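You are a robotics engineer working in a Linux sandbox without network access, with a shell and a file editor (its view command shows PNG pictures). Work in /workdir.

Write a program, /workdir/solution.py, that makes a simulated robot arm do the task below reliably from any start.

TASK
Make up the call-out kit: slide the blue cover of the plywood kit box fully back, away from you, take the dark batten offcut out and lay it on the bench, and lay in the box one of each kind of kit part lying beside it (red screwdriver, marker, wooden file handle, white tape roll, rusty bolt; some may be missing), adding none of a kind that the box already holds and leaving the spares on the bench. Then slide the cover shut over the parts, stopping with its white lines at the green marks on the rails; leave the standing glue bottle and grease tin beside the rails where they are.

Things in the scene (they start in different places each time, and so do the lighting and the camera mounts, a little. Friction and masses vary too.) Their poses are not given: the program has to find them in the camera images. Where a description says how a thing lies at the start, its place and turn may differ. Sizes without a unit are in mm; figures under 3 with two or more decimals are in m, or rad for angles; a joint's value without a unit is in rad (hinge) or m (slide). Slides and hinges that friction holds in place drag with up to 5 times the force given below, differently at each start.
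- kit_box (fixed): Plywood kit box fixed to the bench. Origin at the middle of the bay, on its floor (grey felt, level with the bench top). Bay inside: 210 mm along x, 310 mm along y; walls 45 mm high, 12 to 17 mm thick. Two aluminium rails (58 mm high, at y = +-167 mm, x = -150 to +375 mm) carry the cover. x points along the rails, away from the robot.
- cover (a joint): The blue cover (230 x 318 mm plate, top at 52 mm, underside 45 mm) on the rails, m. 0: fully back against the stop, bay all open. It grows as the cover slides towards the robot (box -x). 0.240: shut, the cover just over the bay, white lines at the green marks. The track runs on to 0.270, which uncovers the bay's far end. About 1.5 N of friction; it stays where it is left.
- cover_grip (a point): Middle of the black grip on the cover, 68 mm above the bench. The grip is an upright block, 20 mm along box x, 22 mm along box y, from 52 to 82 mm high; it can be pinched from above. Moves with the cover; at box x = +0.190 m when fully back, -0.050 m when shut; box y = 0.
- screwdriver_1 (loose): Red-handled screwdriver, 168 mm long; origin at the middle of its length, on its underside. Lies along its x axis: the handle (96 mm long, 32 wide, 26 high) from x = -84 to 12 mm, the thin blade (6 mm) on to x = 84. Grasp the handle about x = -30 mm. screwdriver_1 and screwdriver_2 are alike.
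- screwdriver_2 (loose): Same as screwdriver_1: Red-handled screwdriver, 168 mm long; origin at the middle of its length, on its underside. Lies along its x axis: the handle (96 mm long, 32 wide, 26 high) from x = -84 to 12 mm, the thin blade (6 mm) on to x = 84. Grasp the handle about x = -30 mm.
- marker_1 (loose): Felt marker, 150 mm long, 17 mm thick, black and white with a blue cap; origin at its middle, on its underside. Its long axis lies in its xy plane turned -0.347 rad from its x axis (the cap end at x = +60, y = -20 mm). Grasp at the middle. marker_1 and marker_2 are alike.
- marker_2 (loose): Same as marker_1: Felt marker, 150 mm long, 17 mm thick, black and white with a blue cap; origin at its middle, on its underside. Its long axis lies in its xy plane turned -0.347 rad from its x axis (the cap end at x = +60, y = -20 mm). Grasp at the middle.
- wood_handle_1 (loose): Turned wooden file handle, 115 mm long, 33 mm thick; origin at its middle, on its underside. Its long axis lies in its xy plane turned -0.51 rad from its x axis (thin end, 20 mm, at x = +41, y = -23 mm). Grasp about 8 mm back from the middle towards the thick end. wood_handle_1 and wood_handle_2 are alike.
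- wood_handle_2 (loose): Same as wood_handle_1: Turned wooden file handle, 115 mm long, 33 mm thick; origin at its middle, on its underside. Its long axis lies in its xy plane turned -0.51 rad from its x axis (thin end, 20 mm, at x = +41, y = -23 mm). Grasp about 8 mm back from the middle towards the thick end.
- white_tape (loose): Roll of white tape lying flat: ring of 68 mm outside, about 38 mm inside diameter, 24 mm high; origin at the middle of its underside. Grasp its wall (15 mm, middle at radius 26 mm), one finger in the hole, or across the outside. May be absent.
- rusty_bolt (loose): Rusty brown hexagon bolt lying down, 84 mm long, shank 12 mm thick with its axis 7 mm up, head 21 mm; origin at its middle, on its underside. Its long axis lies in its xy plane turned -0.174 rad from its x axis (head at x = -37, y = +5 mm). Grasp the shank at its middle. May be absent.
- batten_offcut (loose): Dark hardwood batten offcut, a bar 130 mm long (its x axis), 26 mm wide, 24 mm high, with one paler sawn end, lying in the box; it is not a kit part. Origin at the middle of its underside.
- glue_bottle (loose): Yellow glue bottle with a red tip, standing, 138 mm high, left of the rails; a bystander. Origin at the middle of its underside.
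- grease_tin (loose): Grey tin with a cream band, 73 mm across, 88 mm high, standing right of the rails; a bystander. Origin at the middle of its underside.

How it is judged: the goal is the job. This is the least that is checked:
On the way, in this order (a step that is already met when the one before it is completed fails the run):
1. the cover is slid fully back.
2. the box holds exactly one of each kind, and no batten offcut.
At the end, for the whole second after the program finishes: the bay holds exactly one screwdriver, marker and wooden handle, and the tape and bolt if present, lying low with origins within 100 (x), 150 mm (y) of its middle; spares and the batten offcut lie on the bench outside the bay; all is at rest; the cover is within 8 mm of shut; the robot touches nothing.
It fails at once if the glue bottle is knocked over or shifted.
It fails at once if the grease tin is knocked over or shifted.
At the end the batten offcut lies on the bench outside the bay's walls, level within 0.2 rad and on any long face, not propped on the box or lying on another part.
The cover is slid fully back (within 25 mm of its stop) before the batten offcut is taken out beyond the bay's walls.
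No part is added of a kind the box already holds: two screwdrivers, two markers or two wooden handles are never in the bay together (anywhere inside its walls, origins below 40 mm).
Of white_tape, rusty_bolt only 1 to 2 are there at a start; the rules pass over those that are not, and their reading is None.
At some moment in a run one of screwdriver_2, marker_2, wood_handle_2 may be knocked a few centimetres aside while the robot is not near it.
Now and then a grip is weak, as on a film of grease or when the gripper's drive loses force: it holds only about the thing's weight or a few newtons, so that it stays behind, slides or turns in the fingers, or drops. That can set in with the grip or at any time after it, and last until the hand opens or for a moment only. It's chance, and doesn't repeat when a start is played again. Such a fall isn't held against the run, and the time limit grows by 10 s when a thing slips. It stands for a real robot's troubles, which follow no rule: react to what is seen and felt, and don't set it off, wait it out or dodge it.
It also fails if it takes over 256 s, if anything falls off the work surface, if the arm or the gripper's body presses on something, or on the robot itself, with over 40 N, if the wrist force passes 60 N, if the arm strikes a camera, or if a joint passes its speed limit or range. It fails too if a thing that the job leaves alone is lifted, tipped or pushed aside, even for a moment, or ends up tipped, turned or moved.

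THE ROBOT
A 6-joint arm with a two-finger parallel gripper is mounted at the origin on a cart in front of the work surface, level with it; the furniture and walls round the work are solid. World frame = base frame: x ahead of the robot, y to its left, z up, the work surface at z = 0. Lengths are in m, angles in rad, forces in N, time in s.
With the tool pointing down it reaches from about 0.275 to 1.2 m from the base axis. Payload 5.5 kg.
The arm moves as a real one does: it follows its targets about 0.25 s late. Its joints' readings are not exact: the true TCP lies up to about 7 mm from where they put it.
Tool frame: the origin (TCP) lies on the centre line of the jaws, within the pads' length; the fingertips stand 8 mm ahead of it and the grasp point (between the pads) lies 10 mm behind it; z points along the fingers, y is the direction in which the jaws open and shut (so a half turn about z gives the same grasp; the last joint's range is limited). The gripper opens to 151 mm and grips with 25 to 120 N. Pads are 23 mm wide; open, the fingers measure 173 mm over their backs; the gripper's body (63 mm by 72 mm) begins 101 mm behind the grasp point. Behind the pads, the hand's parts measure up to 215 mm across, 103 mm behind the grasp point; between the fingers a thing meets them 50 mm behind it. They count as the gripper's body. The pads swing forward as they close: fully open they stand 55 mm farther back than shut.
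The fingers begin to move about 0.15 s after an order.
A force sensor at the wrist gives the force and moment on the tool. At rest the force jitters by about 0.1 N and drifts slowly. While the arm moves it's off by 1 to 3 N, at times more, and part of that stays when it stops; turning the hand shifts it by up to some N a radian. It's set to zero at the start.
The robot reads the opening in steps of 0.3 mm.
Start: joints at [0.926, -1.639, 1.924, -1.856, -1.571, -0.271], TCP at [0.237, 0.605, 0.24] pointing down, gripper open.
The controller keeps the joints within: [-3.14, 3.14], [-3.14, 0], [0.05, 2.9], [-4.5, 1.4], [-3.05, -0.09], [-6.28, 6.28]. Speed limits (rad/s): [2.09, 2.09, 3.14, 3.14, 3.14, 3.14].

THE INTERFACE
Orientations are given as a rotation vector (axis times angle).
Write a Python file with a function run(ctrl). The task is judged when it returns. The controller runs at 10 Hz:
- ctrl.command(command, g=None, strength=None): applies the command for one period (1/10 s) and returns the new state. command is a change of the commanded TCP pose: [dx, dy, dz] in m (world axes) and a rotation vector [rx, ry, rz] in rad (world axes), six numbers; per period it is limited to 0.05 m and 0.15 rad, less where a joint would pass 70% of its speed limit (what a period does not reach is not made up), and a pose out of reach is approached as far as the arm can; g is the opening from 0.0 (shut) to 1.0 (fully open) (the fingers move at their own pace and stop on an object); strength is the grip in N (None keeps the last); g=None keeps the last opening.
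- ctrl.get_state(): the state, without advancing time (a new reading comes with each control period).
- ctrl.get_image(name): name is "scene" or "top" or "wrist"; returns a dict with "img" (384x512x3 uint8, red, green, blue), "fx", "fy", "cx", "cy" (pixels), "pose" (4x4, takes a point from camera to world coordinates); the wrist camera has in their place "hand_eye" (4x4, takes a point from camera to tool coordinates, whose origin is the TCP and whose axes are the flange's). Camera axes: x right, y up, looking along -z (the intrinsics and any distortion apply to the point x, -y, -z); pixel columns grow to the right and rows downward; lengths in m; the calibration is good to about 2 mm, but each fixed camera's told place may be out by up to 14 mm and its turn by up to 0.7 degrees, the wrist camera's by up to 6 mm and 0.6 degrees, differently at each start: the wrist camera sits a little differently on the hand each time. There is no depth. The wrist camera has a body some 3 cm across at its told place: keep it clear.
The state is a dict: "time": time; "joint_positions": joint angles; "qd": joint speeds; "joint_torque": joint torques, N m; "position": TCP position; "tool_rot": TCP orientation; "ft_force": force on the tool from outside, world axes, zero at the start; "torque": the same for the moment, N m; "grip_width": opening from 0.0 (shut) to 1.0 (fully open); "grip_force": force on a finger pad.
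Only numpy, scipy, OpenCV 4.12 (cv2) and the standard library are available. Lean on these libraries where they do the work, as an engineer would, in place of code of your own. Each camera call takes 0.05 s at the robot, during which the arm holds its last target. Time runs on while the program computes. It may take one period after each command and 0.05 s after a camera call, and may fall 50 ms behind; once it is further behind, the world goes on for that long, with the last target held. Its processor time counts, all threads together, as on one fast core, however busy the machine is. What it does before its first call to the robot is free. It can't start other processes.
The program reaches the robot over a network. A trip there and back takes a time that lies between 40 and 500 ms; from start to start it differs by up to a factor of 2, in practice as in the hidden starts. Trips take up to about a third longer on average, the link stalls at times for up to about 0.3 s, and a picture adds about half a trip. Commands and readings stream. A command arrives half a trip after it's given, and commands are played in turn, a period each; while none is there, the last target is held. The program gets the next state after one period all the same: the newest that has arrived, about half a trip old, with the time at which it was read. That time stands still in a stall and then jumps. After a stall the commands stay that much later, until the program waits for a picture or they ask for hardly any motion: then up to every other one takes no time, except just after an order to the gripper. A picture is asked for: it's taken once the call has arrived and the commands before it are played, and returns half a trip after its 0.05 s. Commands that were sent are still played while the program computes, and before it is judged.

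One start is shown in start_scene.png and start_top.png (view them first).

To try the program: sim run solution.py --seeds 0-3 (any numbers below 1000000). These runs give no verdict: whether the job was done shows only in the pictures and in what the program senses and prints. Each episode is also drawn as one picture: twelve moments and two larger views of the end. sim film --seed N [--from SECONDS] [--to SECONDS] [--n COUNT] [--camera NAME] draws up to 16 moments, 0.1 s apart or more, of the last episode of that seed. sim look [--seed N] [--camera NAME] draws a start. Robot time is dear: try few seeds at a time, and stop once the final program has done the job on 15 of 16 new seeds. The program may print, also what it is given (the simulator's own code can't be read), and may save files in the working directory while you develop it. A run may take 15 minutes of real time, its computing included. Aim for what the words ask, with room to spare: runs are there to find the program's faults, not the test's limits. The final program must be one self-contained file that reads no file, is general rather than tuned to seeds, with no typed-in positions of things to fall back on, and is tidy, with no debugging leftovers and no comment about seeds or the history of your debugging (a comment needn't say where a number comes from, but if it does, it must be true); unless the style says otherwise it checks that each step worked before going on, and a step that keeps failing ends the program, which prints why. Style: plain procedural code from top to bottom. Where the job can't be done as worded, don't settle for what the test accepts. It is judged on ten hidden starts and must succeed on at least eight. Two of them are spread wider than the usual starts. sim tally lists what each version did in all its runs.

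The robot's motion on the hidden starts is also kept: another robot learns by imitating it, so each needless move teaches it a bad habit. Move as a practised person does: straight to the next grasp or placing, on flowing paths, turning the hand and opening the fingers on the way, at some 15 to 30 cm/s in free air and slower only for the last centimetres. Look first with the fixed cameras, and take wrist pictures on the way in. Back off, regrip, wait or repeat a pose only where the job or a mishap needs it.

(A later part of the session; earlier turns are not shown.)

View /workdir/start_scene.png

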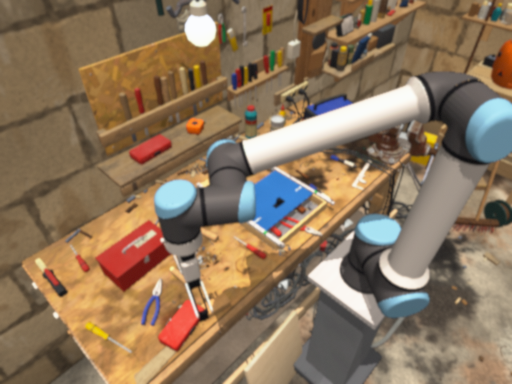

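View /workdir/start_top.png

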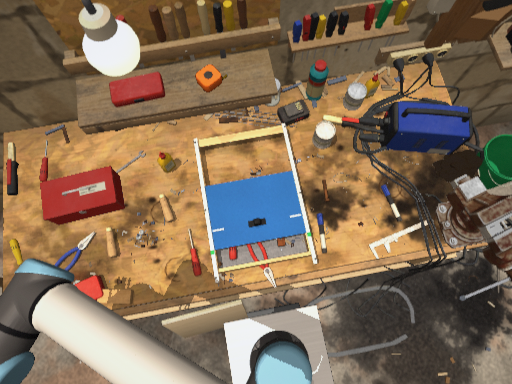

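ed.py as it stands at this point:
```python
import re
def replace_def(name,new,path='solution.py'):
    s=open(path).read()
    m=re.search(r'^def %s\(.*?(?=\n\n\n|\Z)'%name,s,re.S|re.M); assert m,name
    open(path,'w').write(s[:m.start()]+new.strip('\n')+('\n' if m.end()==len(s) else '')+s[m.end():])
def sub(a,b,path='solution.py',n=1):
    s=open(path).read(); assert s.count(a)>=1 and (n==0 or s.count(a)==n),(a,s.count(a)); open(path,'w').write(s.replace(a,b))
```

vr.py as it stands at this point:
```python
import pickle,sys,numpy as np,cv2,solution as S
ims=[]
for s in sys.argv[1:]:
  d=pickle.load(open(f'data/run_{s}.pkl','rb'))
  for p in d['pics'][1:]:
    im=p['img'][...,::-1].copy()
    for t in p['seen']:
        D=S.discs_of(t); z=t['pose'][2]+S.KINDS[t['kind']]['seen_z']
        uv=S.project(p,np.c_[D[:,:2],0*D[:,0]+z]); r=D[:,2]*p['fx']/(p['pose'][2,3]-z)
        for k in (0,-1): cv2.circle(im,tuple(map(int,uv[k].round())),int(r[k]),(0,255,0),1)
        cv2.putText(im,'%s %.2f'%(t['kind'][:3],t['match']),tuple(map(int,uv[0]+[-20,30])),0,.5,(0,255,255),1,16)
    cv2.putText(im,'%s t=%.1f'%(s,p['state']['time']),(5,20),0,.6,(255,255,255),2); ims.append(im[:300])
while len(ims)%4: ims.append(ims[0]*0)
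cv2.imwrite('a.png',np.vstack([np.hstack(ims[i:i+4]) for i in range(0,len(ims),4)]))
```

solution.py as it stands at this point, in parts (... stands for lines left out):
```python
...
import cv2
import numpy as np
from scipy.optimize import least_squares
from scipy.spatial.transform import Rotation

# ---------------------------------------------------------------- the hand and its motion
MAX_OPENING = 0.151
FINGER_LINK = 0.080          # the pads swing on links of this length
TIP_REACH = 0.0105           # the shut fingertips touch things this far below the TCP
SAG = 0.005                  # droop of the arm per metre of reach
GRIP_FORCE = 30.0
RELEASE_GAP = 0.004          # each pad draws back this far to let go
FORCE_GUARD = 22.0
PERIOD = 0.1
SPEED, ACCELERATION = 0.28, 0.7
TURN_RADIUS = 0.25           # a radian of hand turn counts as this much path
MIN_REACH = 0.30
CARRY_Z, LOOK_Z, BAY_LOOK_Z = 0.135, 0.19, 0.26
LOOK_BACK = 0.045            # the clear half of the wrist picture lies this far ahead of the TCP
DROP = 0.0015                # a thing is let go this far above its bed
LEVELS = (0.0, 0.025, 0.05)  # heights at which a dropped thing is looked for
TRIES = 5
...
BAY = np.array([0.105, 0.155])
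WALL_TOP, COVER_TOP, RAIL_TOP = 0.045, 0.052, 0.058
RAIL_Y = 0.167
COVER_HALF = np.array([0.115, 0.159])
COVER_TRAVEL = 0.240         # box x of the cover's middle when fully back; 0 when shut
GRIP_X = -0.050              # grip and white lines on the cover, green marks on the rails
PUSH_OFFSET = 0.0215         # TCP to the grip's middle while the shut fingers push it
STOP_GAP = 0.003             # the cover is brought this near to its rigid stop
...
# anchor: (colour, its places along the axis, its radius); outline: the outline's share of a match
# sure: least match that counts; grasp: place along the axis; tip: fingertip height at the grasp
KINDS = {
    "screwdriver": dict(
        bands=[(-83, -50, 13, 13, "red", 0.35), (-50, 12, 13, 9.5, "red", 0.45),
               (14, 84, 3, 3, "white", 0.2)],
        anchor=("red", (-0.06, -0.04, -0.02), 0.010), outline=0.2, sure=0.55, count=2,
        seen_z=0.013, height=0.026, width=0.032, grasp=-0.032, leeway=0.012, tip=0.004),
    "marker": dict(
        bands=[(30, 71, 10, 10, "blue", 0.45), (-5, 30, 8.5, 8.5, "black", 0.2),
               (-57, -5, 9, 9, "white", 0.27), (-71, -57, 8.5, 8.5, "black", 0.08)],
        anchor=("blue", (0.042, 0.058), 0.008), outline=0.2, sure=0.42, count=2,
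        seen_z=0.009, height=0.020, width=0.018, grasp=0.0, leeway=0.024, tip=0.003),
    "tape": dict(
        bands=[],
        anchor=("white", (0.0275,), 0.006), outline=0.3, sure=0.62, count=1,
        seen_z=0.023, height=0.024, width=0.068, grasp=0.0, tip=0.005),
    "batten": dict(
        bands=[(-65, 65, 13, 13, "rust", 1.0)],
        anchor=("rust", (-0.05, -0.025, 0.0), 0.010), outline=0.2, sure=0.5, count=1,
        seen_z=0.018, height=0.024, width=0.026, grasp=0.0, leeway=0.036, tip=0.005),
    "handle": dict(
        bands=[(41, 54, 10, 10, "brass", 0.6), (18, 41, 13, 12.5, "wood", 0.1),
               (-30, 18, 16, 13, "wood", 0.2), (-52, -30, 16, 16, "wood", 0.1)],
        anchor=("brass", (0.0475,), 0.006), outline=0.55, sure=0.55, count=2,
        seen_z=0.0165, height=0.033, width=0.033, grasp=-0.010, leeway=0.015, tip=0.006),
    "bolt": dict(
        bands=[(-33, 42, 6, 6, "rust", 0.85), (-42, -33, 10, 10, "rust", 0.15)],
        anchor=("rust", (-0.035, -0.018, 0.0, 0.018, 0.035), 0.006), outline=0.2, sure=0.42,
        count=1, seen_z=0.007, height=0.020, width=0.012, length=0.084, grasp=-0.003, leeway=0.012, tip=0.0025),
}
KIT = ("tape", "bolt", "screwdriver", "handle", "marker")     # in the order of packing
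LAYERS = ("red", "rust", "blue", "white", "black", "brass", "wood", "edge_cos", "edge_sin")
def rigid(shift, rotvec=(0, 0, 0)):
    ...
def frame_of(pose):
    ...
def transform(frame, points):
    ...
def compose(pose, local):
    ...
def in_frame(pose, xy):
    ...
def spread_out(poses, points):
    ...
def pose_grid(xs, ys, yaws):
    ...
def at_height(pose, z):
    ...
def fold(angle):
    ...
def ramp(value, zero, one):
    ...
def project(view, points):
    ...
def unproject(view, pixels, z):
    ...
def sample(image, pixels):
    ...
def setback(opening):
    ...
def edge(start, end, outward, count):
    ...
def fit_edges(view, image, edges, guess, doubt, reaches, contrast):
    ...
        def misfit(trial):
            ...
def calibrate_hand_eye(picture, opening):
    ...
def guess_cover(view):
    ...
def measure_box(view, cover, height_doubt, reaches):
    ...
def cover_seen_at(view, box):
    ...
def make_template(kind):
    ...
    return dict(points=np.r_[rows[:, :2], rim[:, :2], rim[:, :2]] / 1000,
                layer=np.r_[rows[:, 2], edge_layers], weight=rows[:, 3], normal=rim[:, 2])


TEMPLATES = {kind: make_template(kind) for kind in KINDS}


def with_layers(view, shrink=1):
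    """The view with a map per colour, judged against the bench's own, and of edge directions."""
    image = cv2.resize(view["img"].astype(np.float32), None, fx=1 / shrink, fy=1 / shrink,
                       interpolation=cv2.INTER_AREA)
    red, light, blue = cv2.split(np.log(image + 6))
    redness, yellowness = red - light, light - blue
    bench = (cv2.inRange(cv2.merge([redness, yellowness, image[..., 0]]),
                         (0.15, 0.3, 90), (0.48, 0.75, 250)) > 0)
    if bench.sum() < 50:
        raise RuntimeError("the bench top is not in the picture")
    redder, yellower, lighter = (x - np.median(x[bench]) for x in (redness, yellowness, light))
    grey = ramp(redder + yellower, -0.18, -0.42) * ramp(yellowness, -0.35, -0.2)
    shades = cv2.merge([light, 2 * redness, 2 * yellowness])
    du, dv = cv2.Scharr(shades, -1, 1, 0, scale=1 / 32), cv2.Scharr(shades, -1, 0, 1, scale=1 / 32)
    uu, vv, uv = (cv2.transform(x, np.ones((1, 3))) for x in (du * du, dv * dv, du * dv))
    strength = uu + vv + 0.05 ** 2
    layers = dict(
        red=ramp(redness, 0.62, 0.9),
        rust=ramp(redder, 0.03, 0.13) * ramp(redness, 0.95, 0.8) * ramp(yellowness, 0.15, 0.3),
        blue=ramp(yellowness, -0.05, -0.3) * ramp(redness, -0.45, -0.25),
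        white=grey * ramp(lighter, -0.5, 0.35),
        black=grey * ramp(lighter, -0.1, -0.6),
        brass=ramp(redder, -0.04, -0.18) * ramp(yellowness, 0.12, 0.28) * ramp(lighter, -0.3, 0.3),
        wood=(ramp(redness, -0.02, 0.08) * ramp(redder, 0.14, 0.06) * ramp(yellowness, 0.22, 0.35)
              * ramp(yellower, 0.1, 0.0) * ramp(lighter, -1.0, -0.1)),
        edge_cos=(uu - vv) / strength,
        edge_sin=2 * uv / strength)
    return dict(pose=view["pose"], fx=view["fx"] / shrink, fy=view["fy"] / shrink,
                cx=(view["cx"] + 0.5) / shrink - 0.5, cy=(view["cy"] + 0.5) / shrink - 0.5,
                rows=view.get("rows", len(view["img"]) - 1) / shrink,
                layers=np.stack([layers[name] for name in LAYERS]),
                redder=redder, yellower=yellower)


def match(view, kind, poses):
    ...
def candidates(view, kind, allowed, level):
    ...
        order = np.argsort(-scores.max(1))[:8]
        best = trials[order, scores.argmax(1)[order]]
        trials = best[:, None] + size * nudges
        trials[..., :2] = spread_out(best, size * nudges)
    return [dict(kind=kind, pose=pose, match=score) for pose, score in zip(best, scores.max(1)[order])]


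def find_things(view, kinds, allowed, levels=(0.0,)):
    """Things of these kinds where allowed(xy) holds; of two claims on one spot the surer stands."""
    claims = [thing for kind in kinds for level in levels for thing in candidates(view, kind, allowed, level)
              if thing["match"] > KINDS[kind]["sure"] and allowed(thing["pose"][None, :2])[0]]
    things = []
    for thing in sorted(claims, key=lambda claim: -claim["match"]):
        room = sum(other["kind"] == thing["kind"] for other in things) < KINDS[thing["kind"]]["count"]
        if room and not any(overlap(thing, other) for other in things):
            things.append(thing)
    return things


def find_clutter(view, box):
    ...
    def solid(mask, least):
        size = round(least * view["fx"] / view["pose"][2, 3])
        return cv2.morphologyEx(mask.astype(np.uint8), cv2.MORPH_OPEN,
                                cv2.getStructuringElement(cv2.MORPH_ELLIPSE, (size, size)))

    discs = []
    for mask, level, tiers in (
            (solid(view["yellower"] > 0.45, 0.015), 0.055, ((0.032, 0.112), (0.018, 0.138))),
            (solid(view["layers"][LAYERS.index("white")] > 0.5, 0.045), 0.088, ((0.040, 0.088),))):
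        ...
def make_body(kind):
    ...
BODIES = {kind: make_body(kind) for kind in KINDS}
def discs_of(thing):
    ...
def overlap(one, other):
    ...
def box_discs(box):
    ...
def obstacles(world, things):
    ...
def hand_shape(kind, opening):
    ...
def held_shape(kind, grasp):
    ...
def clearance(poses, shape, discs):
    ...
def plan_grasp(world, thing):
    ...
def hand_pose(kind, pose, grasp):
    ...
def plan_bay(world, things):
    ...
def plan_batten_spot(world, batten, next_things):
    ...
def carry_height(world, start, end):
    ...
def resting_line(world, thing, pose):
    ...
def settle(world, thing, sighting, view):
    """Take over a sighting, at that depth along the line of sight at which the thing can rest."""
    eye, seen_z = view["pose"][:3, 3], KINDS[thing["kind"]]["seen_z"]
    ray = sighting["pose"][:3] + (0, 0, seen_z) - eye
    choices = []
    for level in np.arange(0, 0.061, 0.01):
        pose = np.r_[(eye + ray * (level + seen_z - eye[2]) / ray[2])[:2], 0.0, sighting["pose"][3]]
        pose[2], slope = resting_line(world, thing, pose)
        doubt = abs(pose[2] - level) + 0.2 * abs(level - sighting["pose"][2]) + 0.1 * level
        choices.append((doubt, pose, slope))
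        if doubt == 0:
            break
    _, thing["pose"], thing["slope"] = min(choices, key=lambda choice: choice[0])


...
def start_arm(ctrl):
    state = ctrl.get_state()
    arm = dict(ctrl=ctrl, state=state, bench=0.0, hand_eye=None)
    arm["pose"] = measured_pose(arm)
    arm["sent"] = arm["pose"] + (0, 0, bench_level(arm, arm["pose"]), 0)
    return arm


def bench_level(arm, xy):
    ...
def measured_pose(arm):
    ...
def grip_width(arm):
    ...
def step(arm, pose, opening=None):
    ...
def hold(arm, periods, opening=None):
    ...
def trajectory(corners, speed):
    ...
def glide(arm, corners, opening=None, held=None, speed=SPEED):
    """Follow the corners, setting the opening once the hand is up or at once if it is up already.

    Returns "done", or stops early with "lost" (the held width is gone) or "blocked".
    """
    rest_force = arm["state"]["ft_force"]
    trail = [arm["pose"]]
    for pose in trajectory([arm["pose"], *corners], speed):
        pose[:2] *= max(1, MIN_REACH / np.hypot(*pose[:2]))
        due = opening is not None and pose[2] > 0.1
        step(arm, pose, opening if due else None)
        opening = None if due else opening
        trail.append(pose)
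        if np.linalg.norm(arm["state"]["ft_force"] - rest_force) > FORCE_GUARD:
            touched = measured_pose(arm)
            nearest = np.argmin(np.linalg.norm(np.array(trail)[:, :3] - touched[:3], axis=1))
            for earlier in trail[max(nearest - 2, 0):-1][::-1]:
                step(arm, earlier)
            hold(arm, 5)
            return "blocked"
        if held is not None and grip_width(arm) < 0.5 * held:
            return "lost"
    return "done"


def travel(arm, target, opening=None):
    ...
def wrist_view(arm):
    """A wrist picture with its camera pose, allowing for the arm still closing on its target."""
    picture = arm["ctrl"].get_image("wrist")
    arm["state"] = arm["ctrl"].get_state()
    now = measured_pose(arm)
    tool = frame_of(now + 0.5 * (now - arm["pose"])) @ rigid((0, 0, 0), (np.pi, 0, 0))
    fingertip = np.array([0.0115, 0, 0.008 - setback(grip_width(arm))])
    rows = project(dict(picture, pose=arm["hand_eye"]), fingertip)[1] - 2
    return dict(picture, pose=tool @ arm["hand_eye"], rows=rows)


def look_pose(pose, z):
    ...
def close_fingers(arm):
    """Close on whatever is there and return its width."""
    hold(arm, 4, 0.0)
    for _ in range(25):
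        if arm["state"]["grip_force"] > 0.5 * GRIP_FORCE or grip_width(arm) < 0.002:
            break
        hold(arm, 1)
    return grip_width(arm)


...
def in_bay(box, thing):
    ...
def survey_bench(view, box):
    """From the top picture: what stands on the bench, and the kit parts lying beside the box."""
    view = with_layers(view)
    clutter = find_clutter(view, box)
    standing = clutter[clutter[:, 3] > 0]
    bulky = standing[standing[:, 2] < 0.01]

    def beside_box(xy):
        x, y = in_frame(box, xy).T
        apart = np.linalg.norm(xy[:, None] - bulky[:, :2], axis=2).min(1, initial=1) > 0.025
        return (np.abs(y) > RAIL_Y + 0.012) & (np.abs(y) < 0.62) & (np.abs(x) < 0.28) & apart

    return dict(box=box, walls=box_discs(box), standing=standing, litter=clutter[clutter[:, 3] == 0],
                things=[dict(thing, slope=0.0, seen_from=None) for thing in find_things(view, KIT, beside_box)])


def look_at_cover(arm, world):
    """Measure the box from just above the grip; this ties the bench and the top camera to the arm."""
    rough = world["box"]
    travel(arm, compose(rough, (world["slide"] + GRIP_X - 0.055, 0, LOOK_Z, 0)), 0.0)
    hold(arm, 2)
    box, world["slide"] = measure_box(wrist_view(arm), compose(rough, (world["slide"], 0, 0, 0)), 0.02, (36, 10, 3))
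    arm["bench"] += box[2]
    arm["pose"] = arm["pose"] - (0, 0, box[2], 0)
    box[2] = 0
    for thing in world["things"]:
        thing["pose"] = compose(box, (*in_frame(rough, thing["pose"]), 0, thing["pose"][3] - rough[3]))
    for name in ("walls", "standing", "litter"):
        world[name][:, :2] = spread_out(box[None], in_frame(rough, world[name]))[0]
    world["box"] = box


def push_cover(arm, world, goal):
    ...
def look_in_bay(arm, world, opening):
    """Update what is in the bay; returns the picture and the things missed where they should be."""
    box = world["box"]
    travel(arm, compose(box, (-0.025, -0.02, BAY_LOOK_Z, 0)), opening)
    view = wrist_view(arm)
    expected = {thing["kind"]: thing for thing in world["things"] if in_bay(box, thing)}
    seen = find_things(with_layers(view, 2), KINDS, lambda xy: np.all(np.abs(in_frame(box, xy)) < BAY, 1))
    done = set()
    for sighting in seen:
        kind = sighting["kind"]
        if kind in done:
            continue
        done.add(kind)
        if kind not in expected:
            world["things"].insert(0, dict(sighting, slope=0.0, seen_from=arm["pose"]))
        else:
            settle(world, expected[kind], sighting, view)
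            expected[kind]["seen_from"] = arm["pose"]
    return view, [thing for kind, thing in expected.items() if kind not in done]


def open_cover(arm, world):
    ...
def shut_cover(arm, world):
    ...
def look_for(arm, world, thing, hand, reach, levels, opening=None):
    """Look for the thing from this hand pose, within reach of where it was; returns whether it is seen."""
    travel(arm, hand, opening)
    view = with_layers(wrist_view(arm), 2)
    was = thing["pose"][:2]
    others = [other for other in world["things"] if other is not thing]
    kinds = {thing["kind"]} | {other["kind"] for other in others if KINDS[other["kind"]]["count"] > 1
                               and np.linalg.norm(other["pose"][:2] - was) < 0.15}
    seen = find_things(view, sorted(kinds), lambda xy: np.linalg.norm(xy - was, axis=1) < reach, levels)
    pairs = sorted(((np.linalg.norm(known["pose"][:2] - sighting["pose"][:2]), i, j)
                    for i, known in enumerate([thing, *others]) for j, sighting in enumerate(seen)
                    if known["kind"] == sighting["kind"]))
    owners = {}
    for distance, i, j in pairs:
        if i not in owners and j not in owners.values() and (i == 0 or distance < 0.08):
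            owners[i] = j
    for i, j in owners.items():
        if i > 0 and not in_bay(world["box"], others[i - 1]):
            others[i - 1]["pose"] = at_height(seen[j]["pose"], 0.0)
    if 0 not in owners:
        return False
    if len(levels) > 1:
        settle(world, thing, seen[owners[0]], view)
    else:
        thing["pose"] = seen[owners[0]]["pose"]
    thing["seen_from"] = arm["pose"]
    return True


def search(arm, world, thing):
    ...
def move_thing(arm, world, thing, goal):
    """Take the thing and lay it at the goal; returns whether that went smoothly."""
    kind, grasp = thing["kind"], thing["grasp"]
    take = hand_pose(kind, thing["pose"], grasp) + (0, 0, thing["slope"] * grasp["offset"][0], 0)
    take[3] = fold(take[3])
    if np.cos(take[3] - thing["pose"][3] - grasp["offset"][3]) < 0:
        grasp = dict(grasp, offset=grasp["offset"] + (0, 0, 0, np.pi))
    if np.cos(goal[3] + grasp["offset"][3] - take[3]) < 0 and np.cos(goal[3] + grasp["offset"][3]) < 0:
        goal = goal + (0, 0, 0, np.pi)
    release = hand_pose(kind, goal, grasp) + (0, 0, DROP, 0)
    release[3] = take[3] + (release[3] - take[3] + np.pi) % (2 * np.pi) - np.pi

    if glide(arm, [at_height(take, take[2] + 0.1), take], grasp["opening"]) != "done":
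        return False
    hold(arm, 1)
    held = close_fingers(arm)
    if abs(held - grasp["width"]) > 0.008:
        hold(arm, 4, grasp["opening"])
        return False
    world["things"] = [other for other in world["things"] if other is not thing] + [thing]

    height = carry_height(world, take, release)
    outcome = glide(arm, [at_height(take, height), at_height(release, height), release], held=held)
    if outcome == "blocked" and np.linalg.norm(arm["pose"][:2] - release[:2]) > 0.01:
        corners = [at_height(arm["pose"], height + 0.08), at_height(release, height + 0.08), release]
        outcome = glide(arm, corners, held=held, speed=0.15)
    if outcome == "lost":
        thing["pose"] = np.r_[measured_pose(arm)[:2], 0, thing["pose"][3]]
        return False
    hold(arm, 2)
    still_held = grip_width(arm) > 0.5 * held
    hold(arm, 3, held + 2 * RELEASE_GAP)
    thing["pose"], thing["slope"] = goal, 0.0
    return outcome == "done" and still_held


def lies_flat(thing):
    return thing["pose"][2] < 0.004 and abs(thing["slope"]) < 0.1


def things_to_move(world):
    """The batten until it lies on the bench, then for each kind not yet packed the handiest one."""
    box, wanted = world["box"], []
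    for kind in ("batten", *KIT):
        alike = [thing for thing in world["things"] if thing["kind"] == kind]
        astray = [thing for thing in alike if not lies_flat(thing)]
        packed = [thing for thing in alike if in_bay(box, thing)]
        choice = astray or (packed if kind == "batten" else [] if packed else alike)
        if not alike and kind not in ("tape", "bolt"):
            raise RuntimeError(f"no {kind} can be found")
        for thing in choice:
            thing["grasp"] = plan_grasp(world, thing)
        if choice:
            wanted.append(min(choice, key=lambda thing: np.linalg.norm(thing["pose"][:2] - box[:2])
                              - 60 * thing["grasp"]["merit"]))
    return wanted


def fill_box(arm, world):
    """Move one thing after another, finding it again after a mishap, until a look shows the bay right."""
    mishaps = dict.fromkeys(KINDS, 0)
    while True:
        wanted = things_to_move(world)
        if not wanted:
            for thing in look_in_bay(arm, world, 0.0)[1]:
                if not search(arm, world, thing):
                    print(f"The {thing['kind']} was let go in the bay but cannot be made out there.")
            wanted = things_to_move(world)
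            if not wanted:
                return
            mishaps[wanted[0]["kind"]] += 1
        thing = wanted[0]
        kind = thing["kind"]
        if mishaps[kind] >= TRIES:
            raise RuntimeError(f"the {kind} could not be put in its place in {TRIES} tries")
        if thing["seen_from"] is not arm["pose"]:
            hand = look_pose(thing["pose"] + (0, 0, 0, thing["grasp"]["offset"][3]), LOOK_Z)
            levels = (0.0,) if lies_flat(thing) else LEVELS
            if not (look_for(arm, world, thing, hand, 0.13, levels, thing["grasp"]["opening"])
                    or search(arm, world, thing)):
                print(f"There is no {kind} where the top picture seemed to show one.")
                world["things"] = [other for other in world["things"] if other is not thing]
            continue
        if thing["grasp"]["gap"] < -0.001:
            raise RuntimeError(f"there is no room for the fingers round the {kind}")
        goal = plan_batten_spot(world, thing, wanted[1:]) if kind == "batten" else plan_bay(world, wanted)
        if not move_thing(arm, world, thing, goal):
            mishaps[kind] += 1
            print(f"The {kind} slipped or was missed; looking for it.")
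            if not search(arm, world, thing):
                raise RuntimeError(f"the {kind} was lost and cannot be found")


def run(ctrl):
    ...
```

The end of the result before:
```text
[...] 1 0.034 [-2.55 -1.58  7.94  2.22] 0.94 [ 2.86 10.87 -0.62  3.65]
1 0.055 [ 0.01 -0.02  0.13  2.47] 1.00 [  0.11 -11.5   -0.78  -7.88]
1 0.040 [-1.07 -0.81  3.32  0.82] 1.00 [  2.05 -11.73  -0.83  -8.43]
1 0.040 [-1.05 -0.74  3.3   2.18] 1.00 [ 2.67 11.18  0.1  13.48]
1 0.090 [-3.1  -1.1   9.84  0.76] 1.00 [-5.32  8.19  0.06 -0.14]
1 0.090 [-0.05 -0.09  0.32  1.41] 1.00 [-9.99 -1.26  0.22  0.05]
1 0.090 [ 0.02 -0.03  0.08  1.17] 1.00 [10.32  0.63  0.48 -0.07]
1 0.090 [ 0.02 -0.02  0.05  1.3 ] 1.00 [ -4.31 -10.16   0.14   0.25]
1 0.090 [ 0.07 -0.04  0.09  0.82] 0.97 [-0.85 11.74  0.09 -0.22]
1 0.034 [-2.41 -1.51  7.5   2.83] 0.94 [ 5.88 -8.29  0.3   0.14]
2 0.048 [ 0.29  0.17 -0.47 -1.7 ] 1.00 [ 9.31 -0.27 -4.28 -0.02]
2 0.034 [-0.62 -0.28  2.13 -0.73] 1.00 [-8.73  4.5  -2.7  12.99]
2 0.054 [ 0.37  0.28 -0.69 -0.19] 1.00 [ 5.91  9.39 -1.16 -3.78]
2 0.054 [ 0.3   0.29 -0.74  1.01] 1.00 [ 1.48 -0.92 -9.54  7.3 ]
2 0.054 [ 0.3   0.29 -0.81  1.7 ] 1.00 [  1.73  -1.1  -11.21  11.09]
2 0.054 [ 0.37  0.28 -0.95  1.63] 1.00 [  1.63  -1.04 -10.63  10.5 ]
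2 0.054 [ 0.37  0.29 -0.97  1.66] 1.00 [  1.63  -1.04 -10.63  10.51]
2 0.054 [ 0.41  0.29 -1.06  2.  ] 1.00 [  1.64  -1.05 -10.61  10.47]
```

```bash
cd /workdir; python3 - <<'E'
from ed import *
replace_def('with_layers','''
def with_layers(view, box, shrink=1):
    """The view with a map per colour, judged against the bench and the felt, and of edge directions."""
    image = cv2.resize(view["img"].astype(np.float32), None, fx=1 / shrink, fy=1 / shrink,
                       interpolation=cv2.INTER_AREA)
    view = dict(pose=view["pose"], fx=view["fx"] / shrink, fy=view["fy"] / shrink,
                cx=(view["cx"] + 0.5) / shrink - 0.5, cy=(view["cy"] + 0.5) / shrink - 0.5,
                rows=view.get("rows", len(view["img"]) - 1) / shrink)
    red, light, blue = cv2.split(np.log(image + 6))
    redness, yellowness = red - light, light - blue
    bench = cv2.inRange(cv2.merge([redness, yellowness, image[..., 0]]), (0.15, 0.3, 90), (0.48, 0.75, 250)) > 0
    if bench.sum() < 50:
        raise RuntimeError("the bench top is not in the picture")
    redder, yellower, lighter = (x - np.median(x[bench]) for x in (redness, yellowness, light))
    grey = ramp(redder + yellower, -0.18, -0.42) * ramp(yellowness, -0.35, -0.2)
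    window = int(0.06 * view["fx"] / view["pose"][2, 3]) | 1
    felt = cv2.medianBlur((image[..., 1] * (grey > 0.7)).astype(np.uint8), window).astype(np.float32)
    over_felt = light - np.log(felt + 6)
    shades = cv2.merge([light, 2 * redness, 2 * yellowness])
    du, dv = cv2.Scharr(shades, -1, 1, 0, scale=1 / 32), cv2.Scharr(shades, -1, 0, 1, scale=1 / 32)
    uu, vv, uv = (cv2.transform(x, np.ones((1, 3))) for x in (du * du, dv * dv, du * dv))
    strength = uu + vv + 0.05 ** 2
    layers = dict(
        red=ramp(redness, 0.62, 0.9),
        rust=(ramp(redder + 0.1 * (over_felt < -0.15), 0.03, 0.13) * ramp(redness, 0.95, 0.8)
              * ramp(yellowness, 0.15, 0.3)),
        blue=ramp(yellowness, -0.05, -0.3) * ramp(redness, -0.45, -0.25),
        white=grey * ramp(lighter, -0.5, 0.35) * ramp(over_felt, 0.04, 0.2),
        black=grey * ramp(lighter, -0.1, -0.6),
        brass=(ramp(redder, -0.04, -0.18) * ramp(redness, -0.12, -0.04) * ramp(yellowness, 0.12, 0.28)
               * ramp(lighter, -0.3, 0.3)),
        wood=(ramp(redness, -0.02, 0.08) * ramp(redder, 0.14, 0.06) * ramp(yellowness, 0.22, 0.35)
              * ramp(yellower, 0.1, 0.0) * ramp(lighter, -1.0, -0.1)),
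        edge_cos=(uu - vv) / strength,
        edge_sin=2 * uv / strength)
    for x in (-0.111, 0.111):
        # the plywood's bright edges have the colour of the handle's ferrule
        top = [(x + dx, y, WALL_TOP) for dx, y in ((-0.009, -0.17), (0.009, -0.17), (0.009, 0.17), (-0.009, 0.17))]
        cv2.fillConvexPoly(layers["brass"], project(view, transform(frame_of(box), top)).round().astype(np.int32), 0)
    return dict(view, layers=np.stack([layers[name] for name in LAYERS]), redder=redder, yellower=yellower,
                pale=grey * ramp(lighter, -0.5, 0.35))
''')
sub('view["layers"][LAYERS.index("white")] > 0.5','view["pale"] > 0.5')
sub('with_layers(view)','with_layers(view, box)')
sub('with_layers(view, 2)','with_layers(view, box, 2)')
sub('with_layers(wrist_view(arm), 2)','with_layers(wrist_view(arm), world["box"], 2)')
replace_def('find_things','''
def along_sight(view, thing, level):
    """The pose at which a sighted thing would look the same if it lay at another level."""
    eye, seen_z = view["pose"][:3, 3], KINDS[thing["kind"]]["seen_z"]
    ray = thing["pose"][:3] + (0, 0, seen_z) - eye
    return np.r_[(eye + ray * (level + seen_z - eye[2]) / ray[2])[:2], level, thing["pose"][3]]


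def find_things(view, kinds, allowed, levels=(0.0,)):
    """Things of these kinds where allowed(xy) holds; of two claims on one spot the surer stands."""
    claims = [thing for kind in kinds for level in levels for thing in candidates(view, kind, allowed, level)
              if thing["match"] > KINDS[kind]["sure"] and allowed(thing["pose"][None, :2])[0]]
    things, taken = [], []
    for thing in sorted(claims, key=lambda claim: -claim["match"]):
        room = sum(other["kind"] == thing["kind"] for other in things) < KINDS[thing["kind"]]["count"]
        discs = discs_of(dict(thing, pose=along_sight(view, thing, 0.0)))
        if room and not any(overlap(discs, other) for other in taken):
            things.append(thing)
            taken.append(discs)
    return things
''')
replace_def('overlap','''
def overlap(a, b):
    """Whether a good part of one chain of discs lies within the other."""
    within = np.linalg.norm(a[:, None, :2] - b[:, :2], axis=2) < np.maximum(a[:, 2:3], b[:, 2])
    return max(within.any(0).mean(), within.any(1).mean()) > 0.4
''')
sub('''    eye, seen_z = view["pose"][:3, 3], KINDS[thing["kind"]]["seen_z"]
    ray = sighting["pose"][:3] + (0, 0, seen_z) - eye
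''','')
sub('''np.r_[(eye + ray * (level + seen_z - eye[2]) / ray[2])[:2], 0.0, sighting["pose"][3]]''','along_sight(view, sighting, level)')
sub('height=0.026, width=0.032','height=0.026, width=0.026')
sub('abs(held - grasp["width"]) > 0.008','abs(held + PAD_GIVE - grasp["width"]) > 0.007')
sub('GRIP_FORCE = 30.0\n','GRIP_FORCE = 30.0\nPAD_GIVE = 0.003             # a gripped thing reads this much narrower than it is\n')
sub('hold(arm, 3, held + 2 * RELEASE_GAP)','hold(arm, 3, grasp["width"] + 2 * RELEASE_GAP)')
sub('''    hold(arm, 4, 0.0)
''','''    hold(arm, 2)
    step(arm, arm["pose"] + (0, 0, 0.0005, 0), 0.0)      # rise with the pads' forward swing
    hold(arm, 3)
''')
sub('''    hold(arm, 1)
    held = close''','''    held = close''')
sub('''    rest_force = arm["state"]["ft_force"]
''','''    limit = FORCE_GUARD + np.linalg.norm(arm["state"]["ft_force"] - arm["free_force"])
''')
sub('''np.linalg.norm(arm["state"]["ft_force"] - rest_force) > FORCE_GUARD''','''np.linalg.norm(arm["state"]["ft_force"] - arm["free_force"]) > limit''')
sub('bench=0.0, hand_eye=None)','bench=0.0, hand_eye=None, free_force=state["ft_force"])')
sub('''    now = measured_pose(arm)
''','''    arm["free_force"] = arm["state"]["ft_force"]
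    now = measured_pose(arm)
''')
sub('def things_to_move(world):','def things_to_move(arm, world):')
sub('things_to_move(world)','things_to_move(arm, world)',n=2)
sub('''                              - 60 * thing["grasp"]["merit"]))''','''                              - 60 * thing["grasp"]["merit"] - 0.4 * (thing["seen_from"] is arm["pose"])))''')
E
cat > t7.py <<'E'
import pickle,sys,numpy as np,cv2,solution as S
np.set_printoptions(precision=3,suppress=True,linewidth=200)
sure={k:v['sure'] for k,v in S.KINDS.items()}
for v in S.KINDS.values(): v['sure']=.4; v['count']=3
for s in sys.argv[1:]:
  d=pickle.load(open(f'data/run_{s}.pkl','rb')); box=d['world']['box']
  for p in d['pics'][2:-1]:
    v=S.with_layers(p,box,2)
    p['seen']=S.find_things(v,S.KINDS,lambda xy:xy[:,0]>.25,S.LEVELS)
    print(s,'%.1f'%p['state']['time'],' '.join('%s %.2f%s'%(t['kind'][:3],t['match'],'^' if t['pose'][2] else '') for t in p['seen']))
  pickle.dump(d,open(f'data/run_x{s}.pkl','wb'))
E
python3 t7.py 1 2; python3 vr.py x1
```

View /workdir/a.png

```text
1 7.4 bat 0.95 scr 0.85 han 0.63^ han 0.63^ scr 0.50^ tap 0.49
1 14.5 tap 0.95 bat 0.85 han 0.43 han 0.42
1 21.8 scr 0.83^ bol 0.81 han 0.63 han 0.41
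1 29.5 mar 0.94 han 0.83 han 0.45
1 36.5 mar 0.93 han 0.51 han 0.47 han 0.45
1 40.1 mar 0.80 tap 0.47 scr 0.41
1 47.0 tap 0.95^ han 0.91 mar 0.89 scr 0.89 bol 0.74 han 0.63^ han 0.63^ bol 0.41 scr 0.41^
1 47.8 tap 0.93^ scr 0.91 han 0.88 mar 0.86 bol 0.74 scr 0.72 han 0.62^ han 0.60
1 49.0 tap 0.49^ mar 0.44^ han 0.43^ han 0.41 han 0.41^
1 50.6 scr 0.87 han 0.86 scr 0.85 mar 0.79 bol 0.77 han 0.60^ tap 0.59
1 52.2 tap 0.95^ mar 0.91 han 0.88 scr 0.79 bol 0.74 han 0.54 han 0.52
1 54.5 tap 0.94^ han 0.85 bol 0.82 scr 0.65 bat 0.62^ han 0.42^ han 0.41
1 55.9 mar 0.97 han 0.90 scr 0.89 tap 0.89^ scr 0.89 bol 0.80 han 0.43^ han 0.43^
2 7.9 bat 0.96 mar 0.81 han 0.52^ scr 0.43 han 0.42
2 14.6 bol 0.84 mar 0.78 scr 0.46^
2 21.7 scr 0.87 han 0.44^ han 0.44^ han 0.42^
2 25.5 bol 0.88 scr 0.87 han 0.51 han 0.42^ han 0.41
2 29.5 bol 0.89 scr 0.87 han 0.51 han 0.44 han 0.43^
2 33.6 scr 0.88 bol 0.85 han 0.51 han 0.42 han 0.40^
2 37.6 scr 0.88 bol 0.81 han 0.41
```

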